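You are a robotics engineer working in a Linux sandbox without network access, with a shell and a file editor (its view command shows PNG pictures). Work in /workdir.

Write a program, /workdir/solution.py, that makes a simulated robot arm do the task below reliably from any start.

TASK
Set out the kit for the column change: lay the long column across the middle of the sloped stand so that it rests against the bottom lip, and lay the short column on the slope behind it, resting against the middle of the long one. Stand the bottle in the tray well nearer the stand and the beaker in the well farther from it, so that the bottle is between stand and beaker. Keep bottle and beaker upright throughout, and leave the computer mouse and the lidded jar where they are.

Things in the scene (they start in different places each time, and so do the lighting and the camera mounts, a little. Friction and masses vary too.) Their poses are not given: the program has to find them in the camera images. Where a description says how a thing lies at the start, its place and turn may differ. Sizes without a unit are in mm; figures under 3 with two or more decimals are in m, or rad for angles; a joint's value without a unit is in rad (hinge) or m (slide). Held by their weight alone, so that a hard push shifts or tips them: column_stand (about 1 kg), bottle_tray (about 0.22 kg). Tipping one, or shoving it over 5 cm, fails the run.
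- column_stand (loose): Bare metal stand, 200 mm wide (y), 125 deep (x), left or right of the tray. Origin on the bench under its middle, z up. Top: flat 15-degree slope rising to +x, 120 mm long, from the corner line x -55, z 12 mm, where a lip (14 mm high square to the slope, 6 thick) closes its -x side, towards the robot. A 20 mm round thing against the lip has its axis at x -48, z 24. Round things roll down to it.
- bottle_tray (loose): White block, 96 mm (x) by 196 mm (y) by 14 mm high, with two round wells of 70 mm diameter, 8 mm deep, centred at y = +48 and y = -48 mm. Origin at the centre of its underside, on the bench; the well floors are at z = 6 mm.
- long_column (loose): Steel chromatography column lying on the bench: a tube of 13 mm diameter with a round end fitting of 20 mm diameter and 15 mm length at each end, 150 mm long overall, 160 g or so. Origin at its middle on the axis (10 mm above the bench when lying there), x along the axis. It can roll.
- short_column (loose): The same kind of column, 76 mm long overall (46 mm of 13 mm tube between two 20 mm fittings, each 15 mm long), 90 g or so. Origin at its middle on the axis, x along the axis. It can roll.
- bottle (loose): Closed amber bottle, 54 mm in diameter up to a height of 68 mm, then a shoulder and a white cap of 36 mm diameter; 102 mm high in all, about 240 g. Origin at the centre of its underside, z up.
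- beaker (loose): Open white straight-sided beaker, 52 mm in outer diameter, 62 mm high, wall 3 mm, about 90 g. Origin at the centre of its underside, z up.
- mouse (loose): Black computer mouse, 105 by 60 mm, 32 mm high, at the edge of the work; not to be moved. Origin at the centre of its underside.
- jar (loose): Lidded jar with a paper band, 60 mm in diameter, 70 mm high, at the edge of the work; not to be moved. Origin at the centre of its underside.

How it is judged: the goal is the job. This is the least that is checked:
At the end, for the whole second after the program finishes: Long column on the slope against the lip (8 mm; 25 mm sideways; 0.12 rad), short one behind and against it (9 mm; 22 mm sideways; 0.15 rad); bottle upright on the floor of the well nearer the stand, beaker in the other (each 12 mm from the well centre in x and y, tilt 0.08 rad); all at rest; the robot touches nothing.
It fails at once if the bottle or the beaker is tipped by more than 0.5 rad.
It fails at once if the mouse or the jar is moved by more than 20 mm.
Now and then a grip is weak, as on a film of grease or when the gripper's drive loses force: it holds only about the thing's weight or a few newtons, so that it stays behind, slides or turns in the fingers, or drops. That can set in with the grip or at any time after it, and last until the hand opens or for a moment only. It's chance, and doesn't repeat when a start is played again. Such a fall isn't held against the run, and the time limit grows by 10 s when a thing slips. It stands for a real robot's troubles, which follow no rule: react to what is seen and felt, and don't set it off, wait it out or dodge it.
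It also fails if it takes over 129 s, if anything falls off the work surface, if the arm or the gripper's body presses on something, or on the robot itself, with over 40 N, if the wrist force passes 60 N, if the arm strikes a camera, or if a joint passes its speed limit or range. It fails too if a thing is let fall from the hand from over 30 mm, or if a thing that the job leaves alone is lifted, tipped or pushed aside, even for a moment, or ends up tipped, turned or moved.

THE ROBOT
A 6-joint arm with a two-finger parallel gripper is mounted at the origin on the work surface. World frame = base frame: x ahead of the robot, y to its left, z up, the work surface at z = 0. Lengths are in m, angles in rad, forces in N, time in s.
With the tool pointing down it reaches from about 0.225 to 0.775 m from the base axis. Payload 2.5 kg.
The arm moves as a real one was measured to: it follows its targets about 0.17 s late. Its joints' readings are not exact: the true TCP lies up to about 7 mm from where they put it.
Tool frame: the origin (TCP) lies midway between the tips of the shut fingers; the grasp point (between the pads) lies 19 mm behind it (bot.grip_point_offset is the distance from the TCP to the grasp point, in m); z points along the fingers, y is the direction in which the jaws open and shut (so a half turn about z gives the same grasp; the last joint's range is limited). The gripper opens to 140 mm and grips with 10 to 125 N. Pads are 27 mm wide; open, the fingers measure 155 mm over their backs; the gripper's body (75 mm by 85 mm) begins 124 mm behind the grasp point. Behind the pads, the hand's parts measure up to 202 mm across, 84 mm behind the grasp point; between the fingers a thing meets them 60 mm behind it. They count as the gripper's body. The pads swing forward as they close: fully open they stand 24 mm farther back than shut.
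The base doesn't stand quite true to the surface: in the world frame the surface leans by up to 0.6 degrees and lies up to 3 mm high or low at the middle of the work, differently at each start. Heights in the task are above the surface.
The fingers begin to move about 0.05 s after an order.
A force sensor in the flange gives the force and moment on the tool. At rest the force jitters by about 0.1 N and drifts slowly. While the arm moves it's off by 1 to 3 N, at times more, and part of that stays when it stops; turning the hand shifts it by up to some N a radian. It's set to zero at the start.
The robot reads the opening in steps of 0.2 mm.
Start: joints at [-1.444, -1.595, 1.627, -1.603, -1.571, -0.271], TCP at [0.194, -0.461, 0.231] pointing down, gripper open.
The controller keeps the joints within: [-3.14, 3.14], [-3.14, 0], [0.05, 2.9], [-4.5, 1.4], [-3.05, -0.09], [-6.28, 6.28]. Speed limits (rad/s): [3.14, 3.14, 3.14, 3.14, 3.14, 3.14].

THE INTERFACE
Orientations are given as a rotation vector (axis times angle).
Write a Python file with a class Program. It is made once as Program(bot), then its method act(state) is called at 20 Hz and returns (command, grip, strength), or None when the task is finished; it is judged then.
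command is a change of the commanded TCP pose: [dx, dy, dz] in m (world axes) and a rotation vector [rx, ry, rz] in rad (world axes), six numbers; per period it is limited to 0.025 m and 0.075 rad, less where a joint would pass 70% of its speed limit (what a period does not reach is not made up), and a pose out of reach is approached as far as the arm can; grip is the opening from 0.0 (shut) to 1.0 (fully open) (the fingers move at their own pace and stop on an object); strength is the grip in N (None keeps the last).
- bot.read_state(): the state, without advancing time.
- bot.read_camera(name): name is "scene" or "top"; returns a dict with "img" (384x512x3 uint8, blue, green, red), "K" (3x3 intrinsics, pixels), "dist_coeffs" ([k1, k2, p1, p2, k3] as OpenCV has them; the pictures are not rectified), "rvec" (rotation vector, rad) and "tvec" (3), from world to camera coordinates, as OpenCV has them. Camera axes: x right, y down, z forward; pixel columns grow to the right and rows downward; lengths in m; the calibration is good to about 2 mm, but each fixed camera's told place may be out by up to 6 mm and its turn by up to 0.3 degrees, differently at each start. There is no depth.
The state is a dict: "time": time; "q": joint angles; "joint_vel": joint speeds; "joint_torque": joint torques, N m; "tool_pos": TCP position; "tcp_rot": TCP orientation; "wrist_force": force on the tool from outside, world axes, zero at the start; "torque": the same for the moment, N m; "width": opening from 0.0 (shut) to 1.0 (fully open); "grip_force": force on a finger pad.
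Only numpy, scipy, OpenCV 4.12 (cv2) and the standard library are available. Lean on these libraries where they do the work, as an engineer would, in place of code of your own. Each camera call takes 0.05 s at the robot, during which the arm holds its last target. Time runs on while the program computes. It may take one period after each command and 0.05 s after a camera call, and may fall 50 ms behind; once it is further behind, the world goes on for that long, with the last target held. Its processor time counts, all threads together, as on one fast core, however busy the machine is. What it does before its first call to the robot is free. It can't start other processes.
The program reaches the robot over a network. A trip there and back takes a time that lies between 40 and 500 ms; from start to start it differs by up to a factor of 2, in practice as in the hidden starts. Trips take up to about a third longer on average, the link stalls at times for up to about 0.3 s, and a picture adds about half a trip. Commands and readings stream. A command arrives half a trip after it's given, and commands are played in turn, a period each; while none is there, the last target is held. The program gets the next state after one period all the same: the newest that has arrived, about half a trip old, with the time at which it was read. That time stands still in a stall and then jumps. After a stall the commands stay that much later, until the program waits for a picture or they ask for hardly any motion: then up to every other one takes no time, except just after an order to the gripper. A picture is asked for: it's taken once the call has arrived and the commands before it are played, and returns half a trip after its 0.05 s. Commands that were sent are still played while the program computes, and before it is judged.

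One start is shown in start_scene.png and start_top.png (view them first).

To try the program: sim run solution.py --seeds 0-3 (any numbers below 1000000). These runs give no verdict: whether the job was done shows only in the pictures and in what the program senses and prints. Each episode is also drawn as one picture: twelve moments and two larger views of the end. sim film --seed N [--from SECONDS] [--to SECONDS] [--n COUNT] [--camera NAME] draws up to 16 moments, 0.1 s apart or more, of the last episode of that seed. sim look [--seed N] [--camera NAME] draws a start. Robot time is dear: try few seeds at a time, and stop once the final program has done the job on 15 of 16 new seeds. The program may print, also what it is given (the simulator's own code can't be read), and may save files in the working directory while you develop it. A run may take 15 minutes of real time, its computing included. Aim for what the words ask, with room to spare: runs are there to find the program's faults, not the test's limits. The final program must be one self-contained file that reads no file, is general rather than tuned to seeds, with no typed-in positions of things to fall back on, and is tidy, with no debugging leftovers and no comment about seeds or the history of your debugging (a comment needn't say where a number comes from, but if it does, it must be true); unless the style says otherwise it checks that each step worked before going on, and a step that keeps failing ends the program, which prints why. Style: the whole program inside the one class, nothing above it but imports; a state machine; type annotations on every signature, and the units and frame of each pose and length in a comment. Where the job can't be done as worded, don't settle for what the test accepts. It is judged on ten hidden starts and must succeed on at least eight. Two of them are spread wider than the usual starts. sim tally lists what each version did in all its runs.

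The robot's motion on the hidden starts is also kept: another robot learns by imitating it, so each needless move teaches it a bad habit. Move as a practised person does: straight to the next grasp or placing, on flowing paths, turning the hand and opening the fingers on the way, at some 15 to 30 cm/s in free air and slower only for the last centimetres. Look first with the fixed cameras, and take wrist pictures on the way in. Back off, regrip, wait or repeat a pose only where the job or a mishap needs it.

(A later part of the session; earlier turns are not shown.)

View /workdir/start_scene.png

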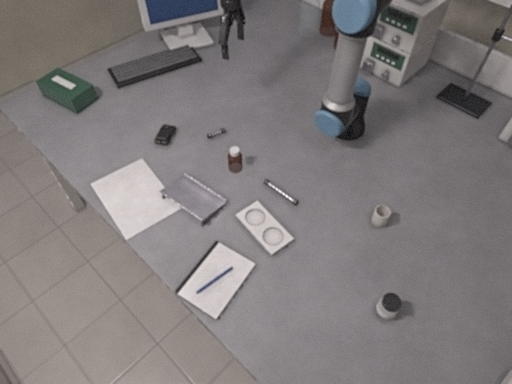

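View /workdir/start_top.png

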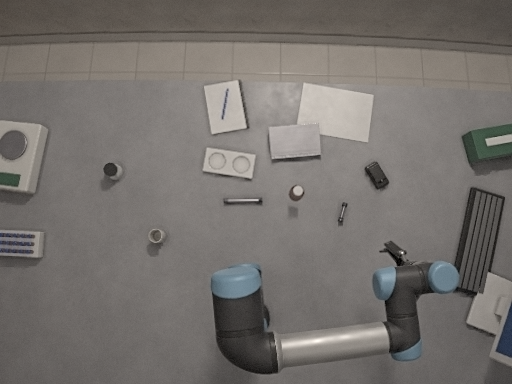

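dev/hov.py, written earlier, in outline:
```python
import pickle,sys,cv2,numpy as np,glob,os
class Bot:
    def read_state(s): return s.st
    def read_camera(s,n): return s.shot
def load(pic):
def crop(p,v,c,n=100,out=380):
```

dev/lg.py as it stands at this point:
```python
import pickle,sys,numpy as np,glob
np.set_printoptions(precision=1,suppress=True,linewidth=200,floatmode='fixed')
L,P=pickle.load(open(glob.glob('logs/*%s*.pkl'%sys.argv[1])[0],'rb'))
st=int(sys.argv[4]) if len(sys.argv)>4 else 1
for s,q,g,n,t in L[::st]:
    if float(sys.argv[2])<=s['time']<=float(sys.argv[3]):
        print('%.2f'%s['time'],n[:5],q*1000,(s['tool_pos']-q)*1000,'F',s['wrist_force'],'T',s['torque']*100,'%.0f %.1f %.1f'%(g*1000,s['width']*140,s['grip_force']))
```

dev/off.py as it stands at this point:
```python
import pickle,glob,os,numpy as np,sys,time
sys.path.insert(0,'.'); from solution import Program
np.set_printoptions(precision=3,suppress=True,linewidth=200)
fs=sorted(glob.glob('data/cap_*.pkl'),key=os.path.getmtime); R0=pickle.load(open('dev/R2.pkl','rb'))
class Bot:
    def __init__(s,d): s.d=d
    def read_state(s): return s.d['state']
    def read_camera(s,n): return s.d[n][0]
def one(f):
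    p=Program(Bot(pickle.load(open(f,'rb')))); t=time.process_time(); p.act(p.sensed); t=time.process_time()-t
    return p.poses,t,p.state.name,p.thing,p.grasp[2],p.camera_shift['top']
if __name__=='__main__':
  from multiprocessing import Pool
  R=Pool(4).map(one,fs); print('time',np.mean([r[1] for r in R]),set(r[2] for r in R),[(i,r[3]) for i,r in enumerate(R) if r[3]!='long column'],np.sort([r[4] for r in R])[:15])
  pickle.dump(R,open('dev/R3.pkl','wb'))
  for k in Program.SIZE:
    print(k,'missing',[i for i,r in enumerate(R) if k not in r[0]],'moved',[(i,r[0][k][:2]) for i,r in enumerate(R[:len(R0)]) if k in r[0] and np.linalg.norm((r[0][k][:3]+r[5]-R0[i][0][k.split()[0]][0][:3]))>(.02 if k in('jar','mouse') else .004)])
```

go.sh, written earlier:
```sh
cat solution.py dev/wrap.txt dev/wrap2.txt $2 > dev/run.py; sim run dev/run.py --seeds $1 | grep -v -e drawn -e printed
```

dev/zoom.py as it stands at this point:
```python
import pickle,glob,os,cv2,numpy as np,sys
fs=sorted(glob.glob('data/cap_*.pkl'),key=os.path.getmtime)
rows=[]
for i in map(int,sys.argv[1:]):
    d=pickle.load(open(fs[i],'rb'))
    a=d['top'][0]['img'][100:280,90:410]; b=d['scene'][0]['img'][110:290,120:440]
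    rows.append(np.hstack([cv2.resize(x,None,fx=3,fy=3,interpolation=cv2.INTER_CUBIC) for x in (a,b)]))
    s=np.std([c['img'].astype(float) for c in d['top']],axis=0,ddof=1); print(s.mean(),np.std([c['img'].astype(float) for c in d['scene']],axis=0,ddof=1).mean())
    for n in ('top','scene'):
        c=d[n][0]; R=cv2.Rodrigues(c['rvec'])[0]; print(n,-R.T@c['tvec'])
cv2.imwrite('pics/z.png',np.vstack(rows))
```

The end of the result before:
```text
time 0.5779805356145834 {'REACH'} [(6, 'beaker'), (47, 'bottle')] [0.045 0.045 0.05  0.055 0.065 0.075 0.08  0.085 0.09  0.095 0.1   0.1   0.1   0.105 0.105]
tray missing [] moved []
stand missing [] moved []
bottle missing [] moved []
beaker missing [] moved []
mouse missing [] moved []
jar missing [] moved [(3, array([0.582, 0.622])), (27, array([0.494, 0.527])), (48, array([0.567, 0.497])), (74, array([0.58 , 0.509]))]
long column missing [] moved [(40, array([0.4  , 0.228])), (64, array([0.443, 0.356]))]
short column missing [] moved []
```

```bash
cd /workdir; cat > dev/injA.txt <<'E'
    def destination(self,name):
        p,r=super().destination(name)
        if name in self.COLUMNS and self.tries[name]==1: p=p+[0,0.045 if name[0]=='l' else -0.03,0]
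        return p,r
    def aim(self,h,touching):
        r=_Base.aim(self,h,touching)
        if not touching: r=r+(np.array([.009,.009,0]) if self.thing=='beaker' else np.array([.009,-.009,0]))
        print('   aim',touching,np.round(r*1000,1)); return r
E
cat > dev/injB.txt <<'E'
    def firm(self):
        if self.state.name in('CARRY','RECOVER') and self.tries[self.thing]==1 and self.thing!='long column' and np.linalg.norm((self.position-self.grasp[0])[:2])>0.02: return False
        return super().firm()
    _act=act
    def act(self,s):
        r=self._act(s)
        if r is not None and self.state.name=='CARRY' and self.thing=='long column' and self.tries[self.thing]==1:
            self._n=getattr(self,'_n',0)+1
            if 5<=self._n<=7: r=(r[0],0.2,r[2])
        return r
E
bash dev/go.sh 14-15 dev/injA.txt; bash dev/go.sh 16-17 dev/injB.txt
python3 - <<'E'
import pickle,glob,os,cv2,numpy as np,subprocess
R=pickle.load(open('dev/R3.pkl','rb')); R0=pickle.load(open('dev/R2.pkl','rb')); fs=sorted(glob.glob('data/cap_*.pkl'),key=os.path.getmtime)
for i in(40,64): print(R[i][0]['long column'][:3]+R[i][5]-R0[i][0]['long'][0][:3])
for i in [i for i,r in enumerate(R) if r[4]<.06]+[47]:
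    im=pickle.load(open(fs[i],'rb'))['top'][0]['img'].astype(float); best=[]
    for s in range(max(0,i-4),i+5):
        p=subprocess.run(['sim','look','--seed',str(s),'--camera','top'],capture_output=True,text=True).stdout.split()[-1]
        best.append((np.abs(cv2.imread(p)-im).mean().round(1),s)); os.remove(p)
    print(i,R[i][4],min(best))
E
```

```text
seed 14: ran (56.22 s, 1.05 s of it while the program computed)
  peaks (forces smoothed over 0.04 s; joint_speed as a share of its limit): {'wrist_N': 25.97, 'joint_speed': 0.32}
    KEY -0.041580
       bench GRASP +3.2 expected +4.5 sd 3.3
       bench SET_DOWN +5.1 expected +3.5 sd 2.9
      8.7 s  set the long column down
     11.7 s  the long column does not seem to be in place
     13.6 s  pushing the long column to the middle of the stand
     20.6 s  pushing the long column to the middle of the stand
     27.1 s  pushing the long column to the middle of the stand
       aim False [14.8  5.9  0. ]
       aim True [-6.4 -6.9  0. ]
     42.1 s  the beaker met the rim of its well
       bench SET_DOWN +4.8 expected +4.1 sd 2.8
     44.4 s  set the beaker down
       aim False [ 13.7 -13.6   0. ]
       aim True [-7.4 11.1  0. ]
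     52.5 s  the bottle met the rim of its well
       bench SET_DOWN +4.8 expected +4.5 sd 1.6
     54.8 s  set the bottle down
     54.8 s  giving up: the long column is not in place after 4 tries
seed 15: ran (78.93 s, 1.0 s of it while the program computed)
  peaks (forces smoothed over 0.04 s; joint_speed as a share of its limit): {'wrist_N': 28.16, 'joint_speed': 0.3}
    KEY -0.016073
       bench GRASP +0.4 expected +4.5 sd 3.3
       bench SET_DOWN +0.6 expected +1.8 sd 3.6
      9.5 s  set the long column down
     13.3 s  the long column does not seem to be in place
     15.2 s  pushing the long column to the middle of the stand
     20.9 s  pushing the long column to the middle of the stand
     28.5 s  pushing the long column to the middle of the stand
       aim False [16.1  5.5  0. ]
       aim True [ 5.  11.9  0. ]
     44.0 s  the beaker met the rim of its well
       aim True [-4.7 -6.4  0. ]
     45.5 s  the beaker met the rim of its well
       aim True [ -7.4 -11.2   0. ]
     46.9 s  the beaker met the rim of its well
       aim False [17.7  7.9  0. ]
       aim True [ 3.5 11.2  0. ]
     54.7 s  the beaker met the rim of its well
       aim True [-0.7 -2.1  0. ]
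     56.7 s  set the beaker down
     59.4 s  the beaker does not seem to be in place
       aim False [20.7 14.3  0. ]
       bench SET_DOWN +0.4 expected +0.2 sd 2.8
     67.8 s  set the beaker down
       aim False [ 16.4 -13.    0. ]
       aim True [-7.8 13.2  0. ]
     75.2 s  the bottle met the rim of its well
       bench SET_DOWN +0.4 expected +0.4 sd 1.6
     77.6 s  set the bottle down
     77.6 s  giving up: the long column is not in place after 4 tries
2 run
seed 16: ran (61.94 s, 0.98 s of it while the program computed)
  peaks (forces smoothed over 0.04 s; joint_speed as a share of its limit): {'wrist_N': 25.24, 'joint_speed': 0.44}
    KEY -0.008596
       bench GRASP +9.1 expected +4.5 sd 4.2
      4.3 s  the grip on the long column faltered
       bench GRASP +9.0 expected +8.8 sd 1.4
       bench SET_DOWN +7.2 expected +8.3 sd 1.6
     13.8 s  set the long column down
     17.2 s  the long column does not seem to be in place
     19.3 s  pushing the long column to the middle of the stand
       bench GRASP +5.8 expected +5.2 sd 3.5
       bench SET_DOWN +7.7 expected +8.1 sd 1.5
     35.3 s  set the short column down
     38.6 s  the grip on the beaker faltered
       aim False [-1.9 -2.7  0. ]
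       bench SET_DOWN +7.1 expected +6.3 sd 1.5
     51.7 s  set the beaker down
     55.0 s  the grip on the bottle faltered
       aim False [ 1.1 -2.8  0. ]
       bench SET_DOWN +7.9 expected +6.8 sd 1.4
     58.2 s  set the bottle down
     60.3 s  all in place; seen off by long column (+1, +0) mm, short column (-0, +2) mm, beaker (-3, -2) mm, bottle (+0, -1) mm
seed 17: ran (70.71 s, 1.18 s of it while the program computed)
  peaks (forces smoothed over 0.04 s; joint_speed as a share of its limit): {'wrist_N': 23.08, 'joint_speed': 0.5}
    KEY -0.012495
       bench GRASP +5.7 expected +4.5 sd 3.2
      5.8 s  the grip on the long column faltered
       bench GRASP +5.8 expected +5.6 sd 1.4
       bench SET_DOWN +6.8 expected +5.7 sd 2.2
     14.3 s  set the long column down
     17.3 s  the long column does not seem to be in place
     18.8 s  pushing the long column to the middle of the stand
       aim False [ 6.4 -3.2  0. ]
       bench SET_DOWN +7.8 expected +5.8 sd 2.2
     31.2 s  set the beaker down
       bench GRASP +3.1 expected +6.0 sd 1.9
     35.0 s  the grip on the short column faltered
       bench GRASP +3.6 expected +4.1 sd 1.3
       bench SET_DOWN +7.2 expected +7.6 sd 1.6
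     48.0 s  set the short column down
     52.0 s  the grip on the bottle faltered
       aim False [ 6.2 -5.1  0. ]
       bench SET_DOWN +4.1 expected +5.8 sd 1.3
     67.2 s  set the bottle down
     69.0 s  all in place; seen off by long column (+1, +2) mm, short column (-1, +8) mm, beaker (-3, -0) mm, bottle (+2, +0) mm
2 run
[ 0.00083333 -0.0095      0.        ]
[ 0.0015 -0.0075  0.    ]
18 0.04499999999999993 (np.float64(1.8), 18)
42 0.04499999999999993 (np.float64(2.1), 42)
52 0.05499999999999994 (np.float64(1.8), 52)
75 0.04999999999999993 (np.float64(2.0), 75)
47 0.1 (np.float64(2.0), 47)
```

```bash
cd /workdir; cat > dev/surv.py <<'E'
from hov import *
ims=[]
for key in sys.argv[1:]:
    L,P=pickle.load(open(glob.glob('logs/*%s*'%key)[0],'rb')); n=0
    for i,pic in enumerate(P[:-2]):
        if pic['name']=='top' and pic['state']=='SURVEY' and i>1 and P[i+1]['name']=='scene' and n<4:
            p,v=load(pic); after=P[i+2]['poses']; q=after['long column']; im,draw=crop(p,v,q[:3],150,450); n+=1
            draw(p.to_world(q,np.array([[x,y,.01] for x in(-.075,-.06,.06,.075) for y in(-.01,.01)])),(0,0,255))
            draw(p.to_world(after['stand'],np.array([[x,y,z] for x,z in((-.064,.024),(.061,.043)) for y in(-.1,0,.1)])),(0,255,0))
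            p.poses=after; cv2.putText(im,key+' %s %.2f'%(p.offset('long column',q)*1000,p.fit('long column',v,q,.0005)[1]),(3,14),0,.5,(0,255,0),1); ims.append(im)
while len(ims)%4: ims.append(ims[0]*0)
cv2.imwrite('pics/z.png',np.vstack([np.hstack(ims[i:i+4]) for i in range(0,len(ims),4)]))
E
python3 dev/surv.py 041580 016073 008596 012495; python3 dev/lg.py 041580 14.6 18.4 3 | cut -c1-140
```

View /workdir/pics/z.png

```text
14.74 NUDGE [351.5  89.2 141.2] [-55.2  61.9   8.4] F [-0.8  0.3 -0.2] T [-2.0  5.5  2.1] 0 0.2 0.0
14.90 NUDGE [379.7  58.4 136.9] [-53.8  60.4   8.3] F [-0.5  1.2 -0.2] T [-5.3  8.5  1.4] 0 0.0 0.0
15.04 NUDGE [408.0  27.6 132.6] [-55.4  62.1   8.7] F [-0.7  0.0  0.8] T [-4.8 12.2  0.4] 0 0.0 0.0
15.20 NUDGE [436.2  -3.1 128.1] [-53.9  60.3   8.7] F [-0.9  1.2  0.4] T [-7.6 15.0  2.3] 0 0.0 0.0
15.35 NUDGE [464.4 -33.9 123.6] [-54.0  60.1   8.9] F [-0.6  0.7 -0.4] T [-6.8 18.6  0.6] 0 0.0 0.0
15.48 NUDGE [492.7 -64.6 118.9] [-59.0  65.2   9.9] F [-0.7  0.3  0.7] T [-5.1 23.6  0.3] 0 0.0 0.0
15.64 NUDGE [521.0 -95.3 114.0] [-58.6  64.7  10.3] F [ 0.2  1.3 -0.5] T [-9.0 25.8  0.4] 0 0.0 0.0
15.79 NUDGE [ 549.3 -125.9  108.8] [-58.9  64.7  11.0] F [-0.1  1.4 -0.8] T [-9.9 28.7  1.7] 0 0.0 0.0
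15.95 NUDGE [ 577.6 -156.3  103.1] [-57.5  62.8  11.5] F [-0.6  1.2 -0.3] T [-8.9 31.9  0.9] 0 0.0 0.0
16.07 NUDGE [ 606.1 -186.5   96.5] [-63.9  69.1  14.2] F [-0.9  0.7  0.2] T [-9.3 34.4  0.8] 0 0.0 0.0
16.07 NUDGE [ 634.0 -215.3   87.4] [-91.8  97.9  23.2] F [-0.9  0.7  0.2] T [-9.3 34.4  0.8] 0 0.0 0.0
16.39 NUDGE [ 651.7 -230.9   73.9] [-66.8  66.7  27.5] F [-1.0  2.3 -0.0] T [ 3.5 51.5  4.1] 0 0.0 0.0
16.54 NUDGE [ 658.1 -230.8   52.8] [-56.3  49.3  45.2] F [-1.2  2.2  0.7] T [-1.8 47.1  2.6] 0 0.0 0.0
16.69 NUDGE [ 661.9 -230.1   38.1] [-35.0  22.5  51.9] F [0.8 0.7 0.3] T [-17.9  39.5  -0.9] 0 0.0 0.0
16.85 NUDGE [ 663.6 -229.8   31.6] [-16.7   3.6  44.4] F [ 0.2 -0.3  1.2] T [-21.9  37.1  -4.5] 0 0.0 0.0
16.98 NUDGE [ 662.6 -224.0   31.6] [-7.3 -6.0 27.5] F [ 0.0  0.8 -0.1] T [-12.6  44.7  -0.6] 0 0.0 0.0
17.12 NUDGE [ 661.2 -216.6   31.6] [ -1.1 -13.5  12.2] F [-0.5  0.6  0.2] T [-11.6  46.5  -0.2] 0 0.0 0.0
17.30 NUDGE [ 659.9 -209.2   31.6] [  2.9 -20.1   2.0] F [ 0.1  0.7 -0.8] T [-14.3  46.8  -0.6] 0 0.0 0.0
17.38 NUDGE [ 659.5 -207.3   31.6] [  3.3 -20.1   0.7] F [ 0.1  0.8 -0.1] T [-12.0  46.4  -0.4] 0 0.0 0.0
17.60 NUDGE [ 659.5 -207.3   31.6] [  1.9 -10.8   0.0] F [-0.3  0.8 -0.4] T [-8.8 47.3 -0.0] 0 0.0 0.0
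17.75 NUDGE [ 659.5 -207.3   31.6] [ 0.7 -3.8  0.0] F [-0.3  1.4 -0.3] T [-3.6 48.3  2.0] 0 0.0 0.0
17.89 NUDGE [ 660.2 -210.6   31.6] [-0.5  2.6  0.0] F [-0.1  0.7 -0.3] T [-6.1 47.4  1.3] 0 0.0 0.0
18.05 NUDGE [ 661.0 -215.1   31.6] [-1.4  7.7  0.0] F [0.1 0.6 0.1] T [-6.2 47.5  1.3] 0 0.0 0.0
18.18 NUDGE [ 661.0 -215.1   31.6] [-1.0  5.5  0.0] F [-0.0  0.9 -0.2] T [-6.8 47.4  0.4] 0 0.0 0.0
18.34 WITHD [ 660.0 -215.3   35.5] [ 0.8  1.4 -3.9] F [-0.2  0.6 -0.6] T [-12.1  47.4  -0.2] 0 0.0 0.0
```

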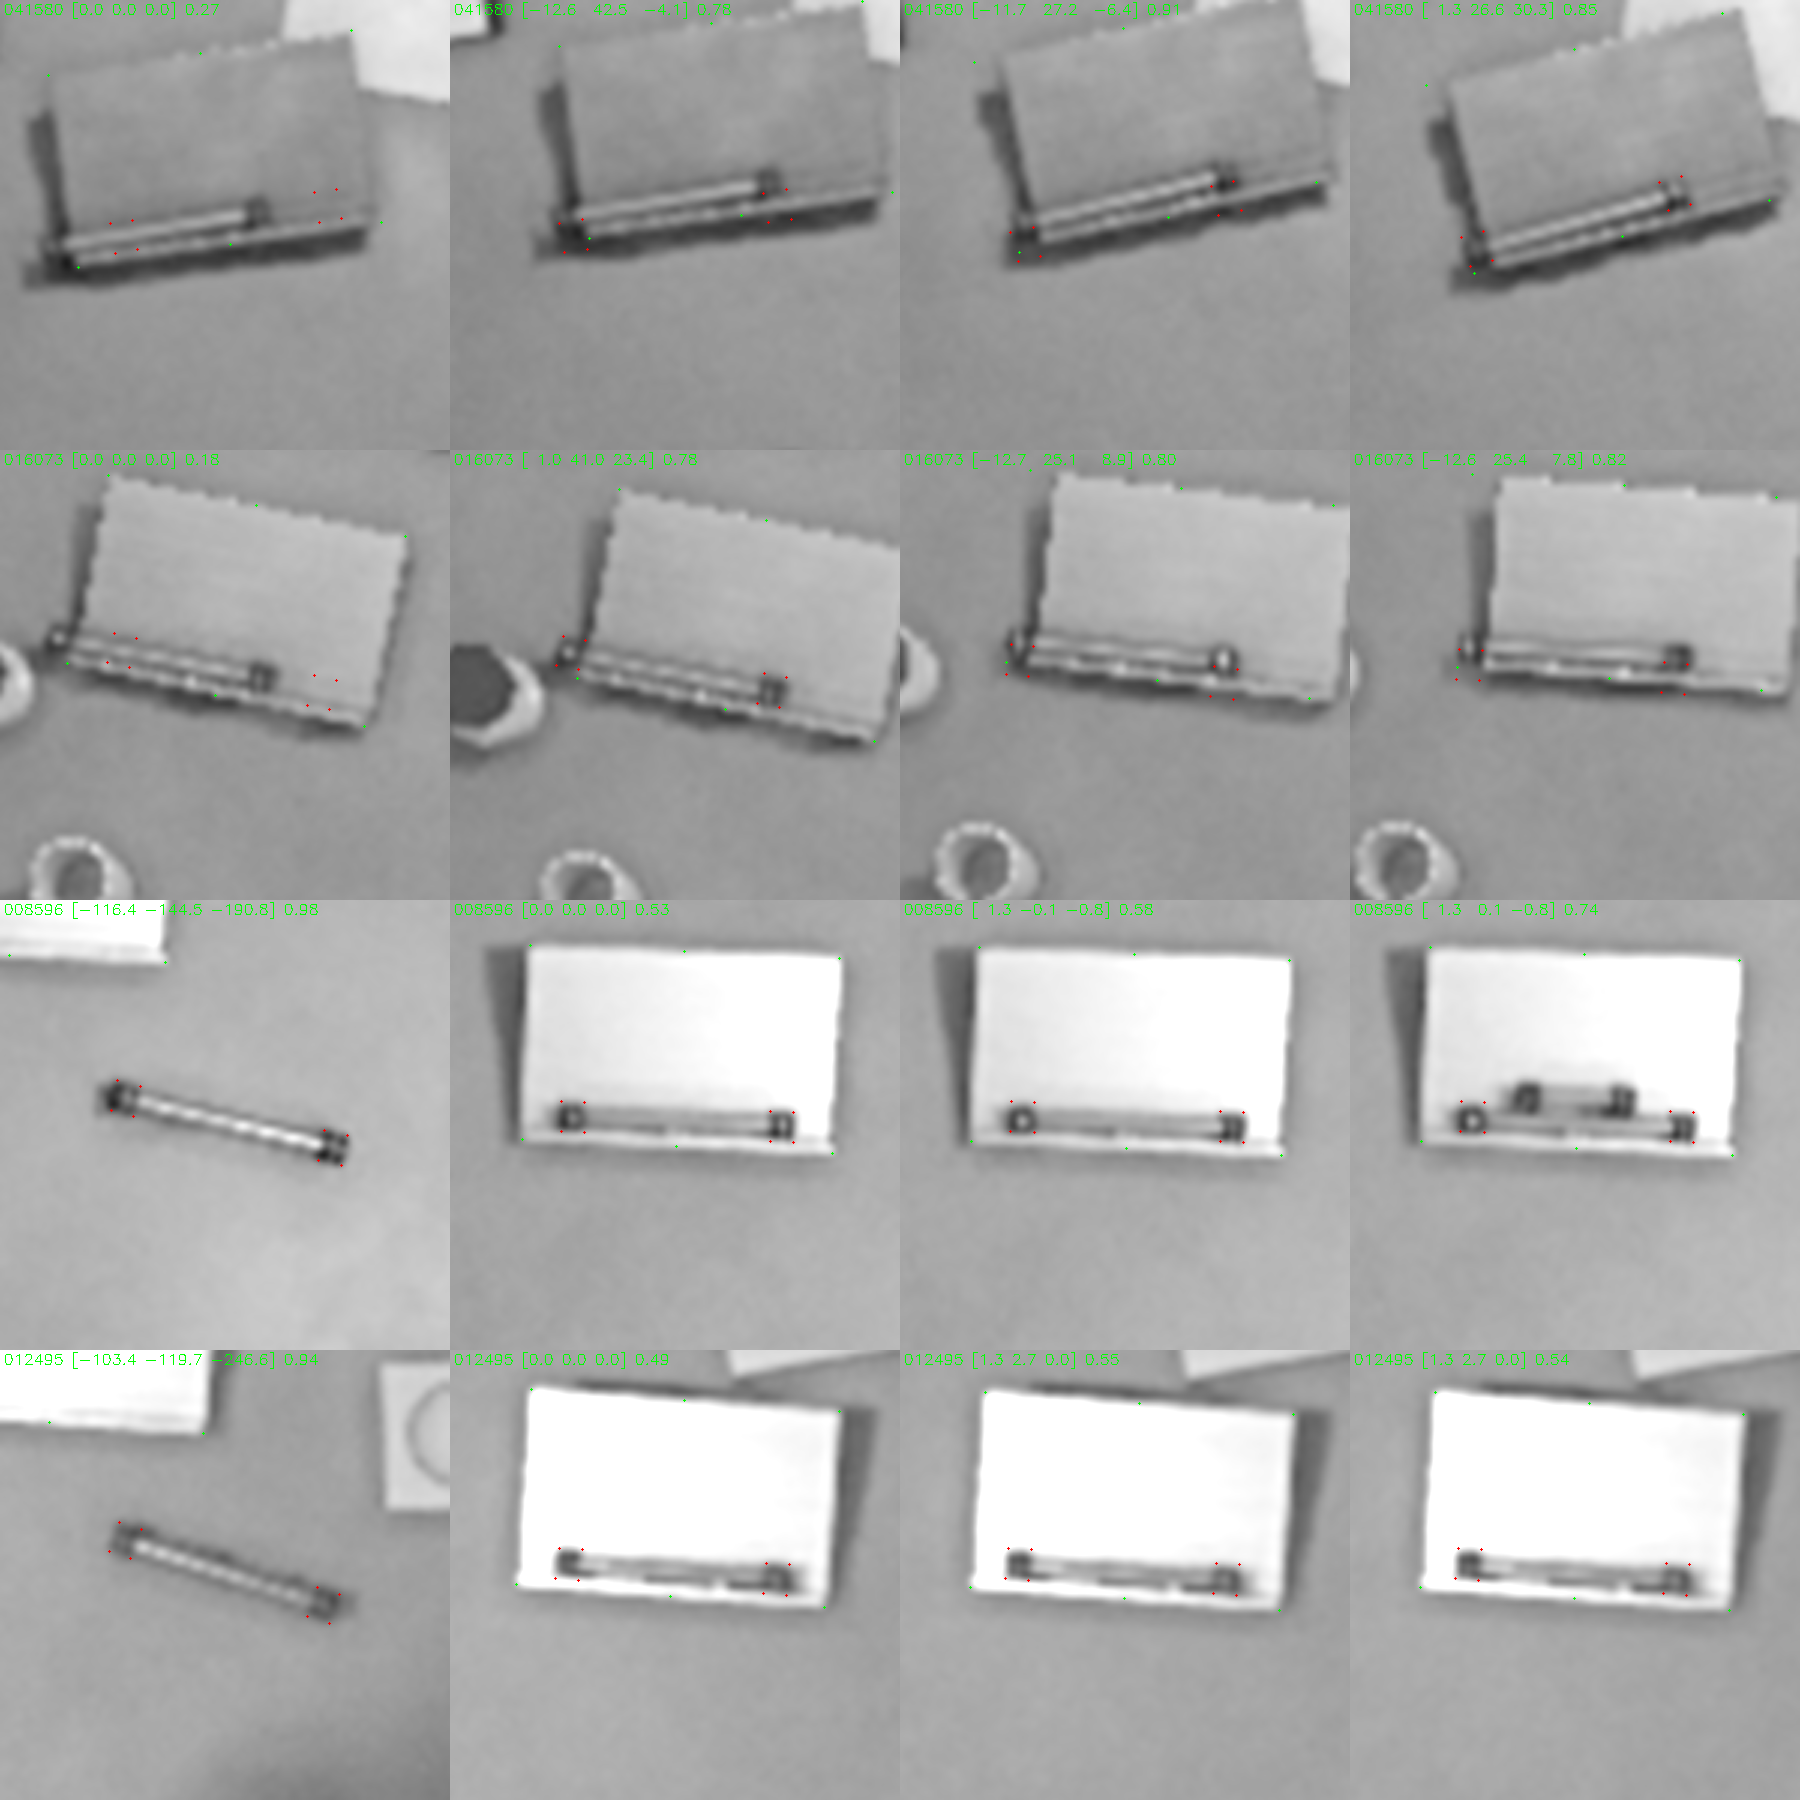

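```bash
cd /workdir; cat > dev/hov6.py <<'E'
from hov import *
ims=[]
for key in sys.argv[1:]:
    L,P=pickle.load(open(glob.glob('logs/*%s*'%key)[0],'rb'))
    for pic in P:
        if pic['state']=='SET_DOWN' and pic['thing']=='beaker':
            p,v=load(pic); k=p.thing; h=pic['sensed']['tool_pos'][2]-p.bench(p.position)[0]-.034
            g=p.goal(k)+[0,0,h if h>.015 else .004,0]; q,m=p.fit(k,v,g,.015,True)
            im,draw=crop(p,v,g[:3]+[0,0,.04],80,360); t=np.linspace(0,6.28,24)
            for z in(0,.062): draw(q[:3]+np.c_[.026*np.cos(t),.026*np.sin(t),t*0+z],(0,0,255))
            draw(p.goal(k)[:3]+np.c_[.035*np.cos(t),.035*np.sin(t),t*0+.008],(0,255,0))
            cv2.putText(im,'%.1fs h%.0f m%.2f %s'%(pic['sensed']['time'],h*1000,m,(pic['pos']-p.goal(k)[:3])[:2]*1000),(3,14),0,.5,(0,255,0),1); ims.append(im)
while len(ims)%5: ims.append(ims[0]*0)
cv2.imwrite('pics/z.png',np.vstack([np.hstack(ims[i:i+5]) for i in range(0,len(ims),5)]))
E
python3 dev/hov6.py 016073; python3 dev/lg.py 016073 42.6 45.6 2 | cut -c1-140
cat > dev/along.py <<'E'
from off import *
import cv2
R=pickle.load(open('dev/R3.pkl','rb')); xs=np.arange(-.1,.1001,.001); ys=np.arange(-.016,.0161,.001)
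g=np.stack(np.broadcast_arrays(xs[None],ys[:,None],.01),-1).reshape(-1,3); out=[]
for i,f in enumerate(fs):
    p=Program(Bot(pickle.load(open(f,'rb')))); p.camera_shift['top']=R[i][5]; T=p.look('top'); row=[]
    for k in p.COLUMNS:
        a=p.sample(T,'grey',p.to_world(R[i][0][k],g).reshape(len(ys),len(xs),3)); a=cv2.cvtColor(np.clip((a-np.median(a))*130+128,0,255).astype(np.uint8),8)
        h=int(p.SIZE[k][0]*1000); a[:4,[100-h,100+h]]=(0,0,255); row.append(a[:,10:-10] if h>50 else a[:,45:-45])
    a=np.hstack(row).copy(); cv2.putText(a,str(i),(0,10),0,.3,(0,255,0),1); out.append(a)
cv2.imwrite('pics/z2.png',cv2.resize(np.hstack([np.vstack(out[i:i+24]) for i in range(0,96,24)]),None,fx=1.6,fy=1.6))
E
python3 dev/along.py
```

View /workdir/pics/z.png

View /workdir/pics/z2.png

```text
42.61 SET_D [ 618.3 -323.9   54.2] [-0.2  0.2  4.9] F [-2.7 -1.9 -1.4] T [ 7.4 -9.2  8.2] 0 52.2 15.1
42.89 SET_D [ 621.5 -322.8   53.5] [-3.2 -1.0  0.8] F [-2.4 -2.1 -0.4] T [ 7.2 -8.3  8.4] 0 52.2 15.1
42.99 SET_D [ 626.1 -321.2   52.3] [-7.7 -2.5  1.9] F [-3.0 -2.2 -0.3] T [ 6.8 -7.2  8.2] 0 52.2 15.1
43.09 SET_D [ 630.7 -319.6   51.2] [-11.0  -3.8   2.7] F [-3.0 -2.4 -0.6] T [ 5.0 -3.5  7.9] 0 52.2 15.1
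43.20 SET_D [ 634.2 -318.4   50.3] [-11.0  -3.8   2.6] F [-3.1 -2.3 -0.5] T [ 6.4 -6.7  9.2] 0 52.2 15.1
43.30 SET_D [ 634.4 -318.4   48.4] [-7.0 -2.4  3.4] F [-3.4 -2.8 -0.6] T [ 7.2 -8.3  8.7] 0 52.2 15.1
43.38 SET_D [ 634.4 -318.4   44.8] [-3.6 -1.2  6.2] F [-2.9 -2.6 -0.7] T [  9.3 -13.6   9.0] 0 52.2 15.1
43.48 SET_D [ 634.4 -318.4   41.9] [-1.2 -0.4  8.0] F [-2.8 -2.1 -0.4] T [  8.5 -15.1   9.0] 0 52.2 15.1
43.60 SET_D [ 634.4 -318.4   40.5] [-0.3 -0.1  6.6] F [-2.8 -2.0 -0.2] T [ 8.1 -9.9  8.3] 0 52.2 15.1
43.69 SET_D [ 634.4 -318.4   39.2] [-0.2  0.0  5.2] F [-2.9 -1.9 -0.5] T [ 8.2 -9.7  8.3] 0 52.2 15.1
43.80 SET_D [ 634.4 -318.4   38.2] [-0.1  0.1  3.8] F [-2.9 -2.1  0.1] T [ 7.1 -9.0  9.2] 0 52.2 15.1
43.90 SET_D [ 634.4 -318.4   37.1] [-0.1  0.0  3.3] F [-2.5 -1.9 -0.7] T [ 6.6 -8.2  8.4] 0 52.2 15.1
43.98 SET_D [ 634.4 -318.4   40.2] [-0.0 -0.0 -1.0] F [-3.9 -1.4  4.9] T [11.9 19.3  8.7] 0 52.2 15.5
44.26 SET_D [ 634.4 -318.4   46.0] [ 0.7 -0.7 -7.3] F [-6.7 -0.3 19.3] T [ 65.8 107.3  12.5] 0 52.2 16.5
44.36 SET_D [ 634.4 -318.4   49.2] [ 0.5 -0.3 -9.8] F [-2.0 -2.2  0.7] T [  3.2 -18.5   7.9] 0 52.2 15.1
44.46 SET_D [ 634.4 -318.4   49.2] [-0.1  0.1 -6.9] F [-2.7 -1.8 -0.4] T [ 7.7 -8.2  7.9] 0 52.2 15.1
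44.56 SET_D [ 635.7 -315.2   49.2] [-1.3 -3.1 -2.8] F [-2.6 -2.4 -0.1] T [ 7.7 -8.5  6.8] 0 52.2 15.1
44.66 SET_D [ 637.7 -310.6   49.2] [-3.2 -7.7 -0.9] F [-2.6 -2.5 -0.4] T [ 3.8 -7.9  7.5] 0 52.2 15.1
44.76 SET_D [ 639.3 -306.7   49.2] [ -4.4 -10.3  -0.4] F [-2.5 -2.4 -0.8] T [ 1.7 -6.5  8.6] 0 52.2 15.1
44.86 SET_D [ 639.4 -306.4   47.4] [-3.1 -7.3  1.6] F [-2.5 -2.4 -0.9] T [ 4.4 -9.0  8.3] 0 52.2 15.1
44.96 SET_D [ 639.4 -306.4   43.9] [-1.5 -3.4  5.2] F [-2.6 -2.2 -0.7] T [ 11.4 -11.1   7.8] 0 52.2 15.1
45.05 SET_D [ 639.4 -306.4   41.3] [-0.5 -1.2  7.4] F [-2.6 -2.5 -0.2] T [ 12.2 -10.9   8.3] 0 52.2 15.1
45.14 SET_D [ 639.4 -306.4   40.3] [-0.2 -0.4  6.3] F [-2.6 -2.1 -0.6] T [ 9.0 -9.3  8.9] 0 52.2 15.1
45.26 SET_D [ 639.4 -306.4   38.7] [-0.1 -0.0  4.7] F [-2.7 -1.8 -0.8] T [ 6.4 -9.4  7.0] 0 52.2 15.1
45.36 SET_D [ 639.4 -306.4   37.8] [-0.1  0.0  3.7] F [-2.7 -2.4 -0.4] T [ 9.5 -8.7  8.9] 0 52.2 15.1
45.45 SET_D [ 639.4 -306.4   36.8] [-0.1  0.0  3.3] F [-2.8 -2.5 -0.2] T [ 8.4 -9.9  7.3] 0 52.2 15.1
```

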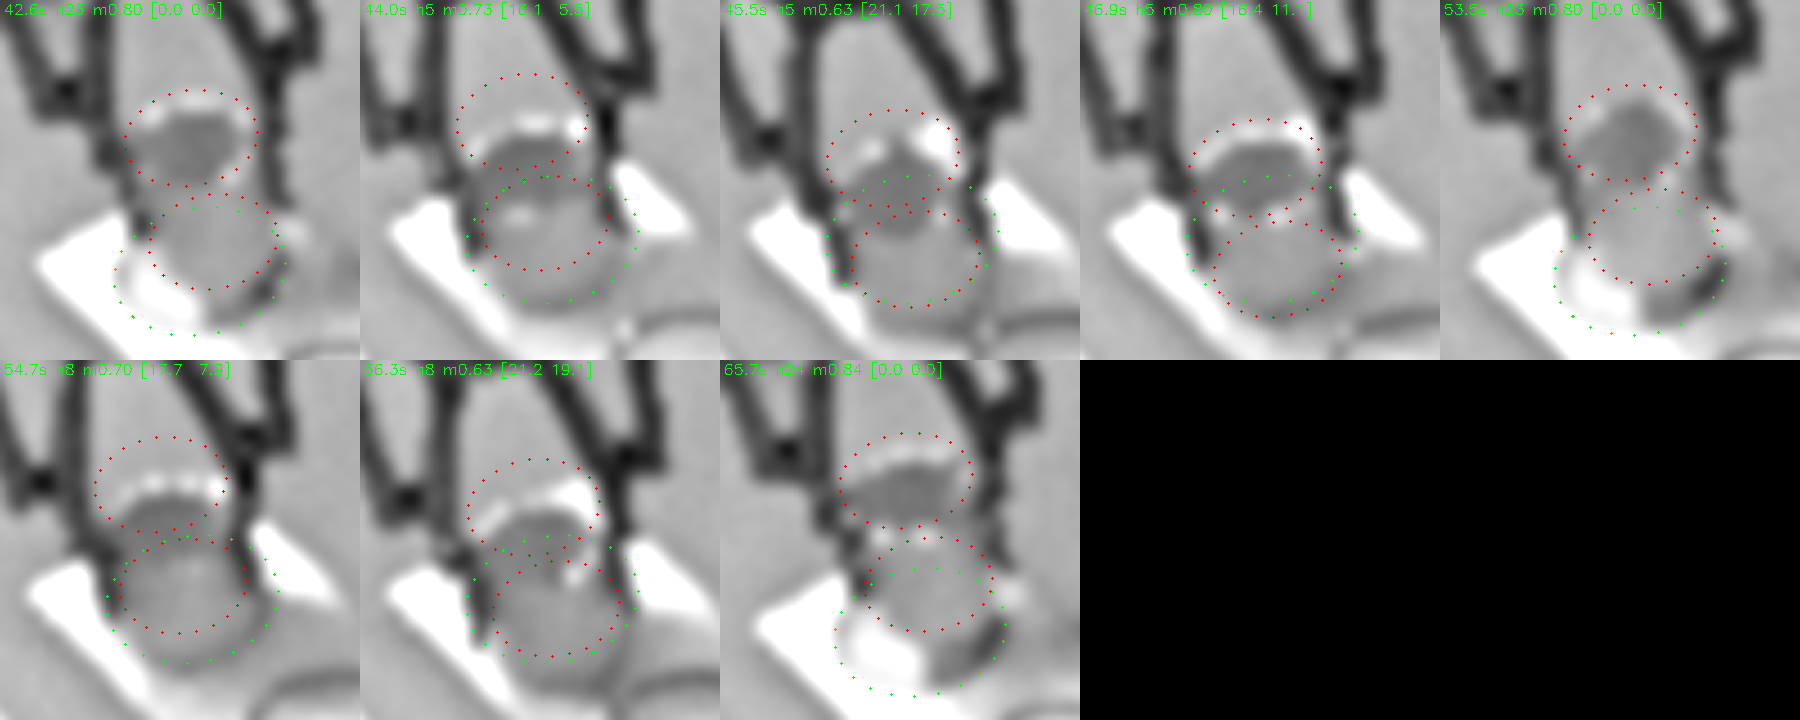

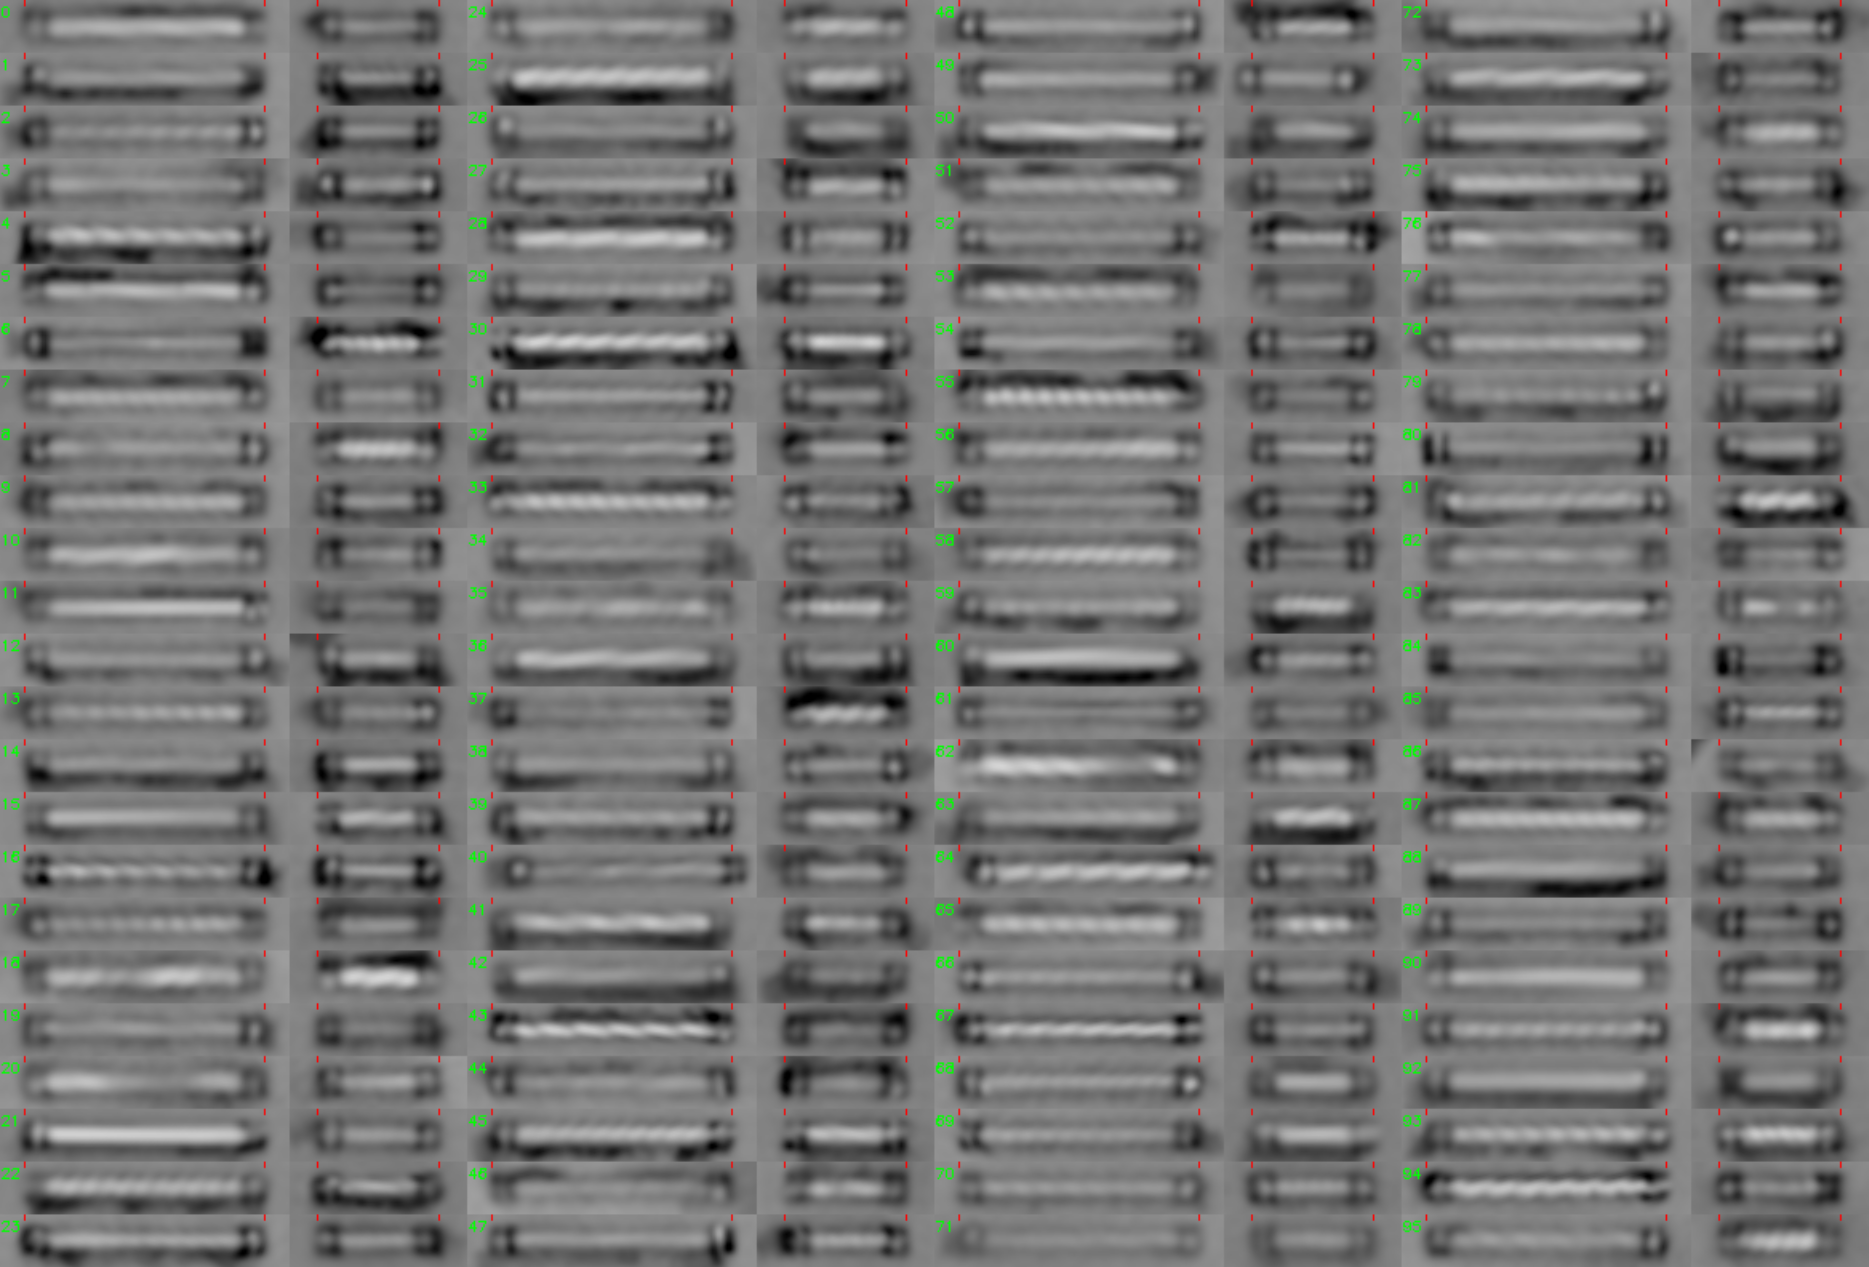

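```bash
cd /workdir; cat > dev/hov7.py <<'E'
from hov import *
orig=Program.probes
def ren(pic):
    m={'long':'long column','short':'short column'}
    return dict(pic,poses={m.get(k,k):v for k,v in pic['poses'].items()},thing=m.get(pic['thing'],pic['thing']))
def ring(eye,r,z,arc):
    a=np.arctan2(eye[1],eye[0])+np.linspace(-arc,arc,20); return np.c_[r*np.cos(a),r*np.sin(a),a*0+z]
def mk(var):
    def pr(self,name,eye,held=False):
        G=orig(self,name,eye,held)
        if name=='beaker' and held:
            h=.062; m=np.array([-1,-1,1]); R=lambda r,arc:ring(eye,r,h,arc); B=lambda a,b:(a,b,True,'grey')
            return G[2:]+{0:G[:2],1:G[:2]+[B(R(.0245,3),R(.008,3))],2:G[:2]+[B(R(.030,1.),R(.006,1.))],3:[B(R(.0255,.9),R(.0175,.9))]*2+[B(R(.028,1.),R(.008,1.))],4:[B(R(.0255,.9),R(.0175,.9))]*2+[B(R(.025,3),R(.008,1.5))],5:G[:2]+[B(R(.028,1.),R(.008,1.)),B(R(.025,.9)*m,R(.008,1.))]}[var]
        if 'column' in name and var>=10:
            idx={10:range(6),11:(2,3,4,5),12:(3,4,5),13:(0,3,3,4,4,5,5),14:(0,2,3,3,4,5,5)}[var]
            return [G[i+s] for s in(0,6) for i in idx]
        return G
    return pr
D=[];C=[]
for f in logs:
    L,P=pickle.load(open(f,'rb')); P=[ren(x) for x in P]
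    pics=[x for x in P if x['state']=='SET_DOWN' and x['thing']=='beaker']
    if '016073' in f:
        for x in pics:
            p,v=load(x); h=x['sensed']['tool_pos'][2]-p.bench(p.position)[0]-.034; g=p.goal('beaker')
            first=[y for y in pics if y['sensed']['time']<=x['sensed']['time'] and np.linalg.norm((y['pos']-g[:3])[:2])<1e-4][-1]
            p1,v1=load(first); Program.probes=mk(0); q=p1.fit('beaker',v1,g+[0,0,.023,0],.015,True)[0]
            D.append((p,v,h,q[:3]+x['pos']-first['pos']))
    if L[-1][3]!='DONE': continue
    Program.probes=orig
    p,v=load(P[-2]); fin=p.fit('beaker',v,p.goal('beaker'),.012)[0]
    p0,v0=load(dict(P[0],shift=P[-1]['shift'],poses=P[-1]['poses'])); C.append(('absent',p0,v0,f)); C.append(('both',p,v,f))
    x=[x for x in P if x['state']=='REACH' and x['name']=='top' and x['thing']=='short column']
    if x and not load(x[0])[0].hidden('long column',load(x[0])[1]): C.append(('long',*load(x[0]),f))
    rel=[l for l in L if l[3]=='RELEASE' and l[4]=='beaker'][-1]
    if len(pics)==1 and 16<(pics[0]['pos']-rel[1])[2]*1000:
        x=pics[0]; moved=rel[1]-x['pos']; D.append((*load(x),-moved[2]+(x['sensed']['tool_pos']-x['pos'])[2],fin[:3]-moved))
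for var in range(6):
    Program.probes=mk(var); E=[]
    for p,v,h,tr in D:
      row=[]
      for dx in(0,.006,-.006):
        g=p.goal('beaker')+[dx,dx,h,0]; q,m=p.fit('beaker',v,g,.015,True)
        away=(g[:3]-v.eye)*[1,1,0]; away/=np.linalg.norm(away); row.append((q[:3]-tr)@away*1000)
      E.append(row+[m])
    E=np.array(E); print(var,'bad',(abs(E[:,:3])>5).sum(0),'minmatch %.2f'%E[:,3].min(),E[:,0])
for var in range(10,15):
    Program.probes=mk(var)
    for k in Program.COLUMNS:
        pres=[];ab=[];off=[]
        for w,p,v,f in C:
            q,m=p.fit(k,v,p.goal(k),.004); q2,m2=p.fit(k,v,p.goal(k),.009)
            if w=='both' or (w=='long' and k[0]=='l'): pres.append(m); off.append(np.r_[p.offset(k,q),p.offset(k,q2)]*1000)
            else: ab.append(max(m,m2))
        print(var,k,'present',np.sort(pres)[:4]*100,'absent',np.sort(ab)[-4:]*100,'maxoff',np.abs(off).max(0))
E
python3 dev/hov7.py
```

```text
0 bad [4 4 4] minmatch 0.62 [-0.5  1.4  0.8 -2.7 -0.4 -1.6  0.9  1.9  0.6 -1.1 -1.7  2.2 -0.4 23.6 15.9  2.1 -0.1 20.2 18.2 -0.7 -3.5 -0.6]
1 bad [4 4 4] minmatch 0.50 [-1.3  1.4 -1.2 -4.0 -1.3 -1.2  0.2  1.4 -0.0 -1.7 -1.7  2.2 -0.7 21.4 12.8  2.2 -1.7 17.0 10.1 -1.7 -3.9 -0.3]
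2 bad [4 4 4] minmatch 0.59 [-2.0  1.7  0.3 -3.2 -2.0 -2.1  0.8  1.9  0.6 -1.9 -1.7  2.4  0.5 16.8 15.1  2.1 -0.1 15.0 14.0  0.6 -3.5 -0.5]
3 bad [4 4 4] minmatch 0.63 [-1.6  1.3 -0.2 -2.8 -1.3 -2.4 -1.3  1.2  0.1 -2.6 -2.3  1.8 -0.4 17.7 15.9  1.4 -2.8 15.9 14.9 -1.4 -3.7 -0.8]
4 bad [4 4 4] minmatch 0.66 [-1.5  1.0 -1.4 -3.4 -1.9 -1.3 -1.0  1.2 -0.4 -2.6 -2.3  1.7 -0.4 17.4 14.7  1.4 -2.5 15.3 13.2 -1.7 -4.0 -0.8]
5 bad [4 4 4] minmatch 0.58 [-2.1  1.6 -1.9 -4.7 -3.3 -1.2 -0.7  1.4  0.1 -1.7 -1.7  2.4 -0.4 16.8 15.1  1.4 -1.7 15.7 14.9 -0.8 -3.6 -0.2]
10 long column present [54.1 58.6 63.0 71.3] absent [42.1 43.6 46.8 51.9] maxoff [4.6 5.0 8.9 4.7 5.0 6.7]
10 short column present [65.7 71.5 72.6 73.6] absent [43.6 43.6 45.0 63.1] maxoff [ 3.8  5.7 17.5  3.8 10.5 13.2]
11 long column present [86.1 86.7 89.2 90.9] absent [32.1 32.4 39.5 53.8] maxoff [4.4 5.0 8.9 4.4 5.0 6.7]
11 short column present [65.9 92.5 93.2 94.3] absent [44.5 49.7 51.1 51.3] maxoff [ 3.3  5.8 23.4  3.5 10.4 13.2]
12 long column present [89.2 93.9 94.2 95.4] absent [40.4 45.9 49.1 51.8] maxoff [3.7 4.9 8.9 3.7 5.0 6.7]
12 short column present [56.1 95.3 97.6 97.8] absent [40.8 43.4 45.7 53.5] maxoff [ 2.9  5.8 23.4  3.1 10.4 26.3]
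13 long column present [80.4 83.1 84.5 86.6] absent [40.7 42.1 45.2 46.6] maxoff [4.0 5.0 8.9 4.0 5.0 6.7]
13 short column present [60.7 86.3 87.0 87.9] absent [34.4 35.0 43.8 44.6] maxoff [ 3.5  5.8 23.4  3.5 10.4 26.3]
14 long column present [78.6 79.7 82.2 84.9] absent [35.4 41.5 42.1 49.8] maxoff [4.3 5.0 8.9 4.4 5.0 6.7]
14 short column present [70.3 83.1 85.6 86.8] absent [39.5 45.0 47.8 60.1] maxoff [ 3.5  5.8 17.5  3.5 10.4 13.2]
```

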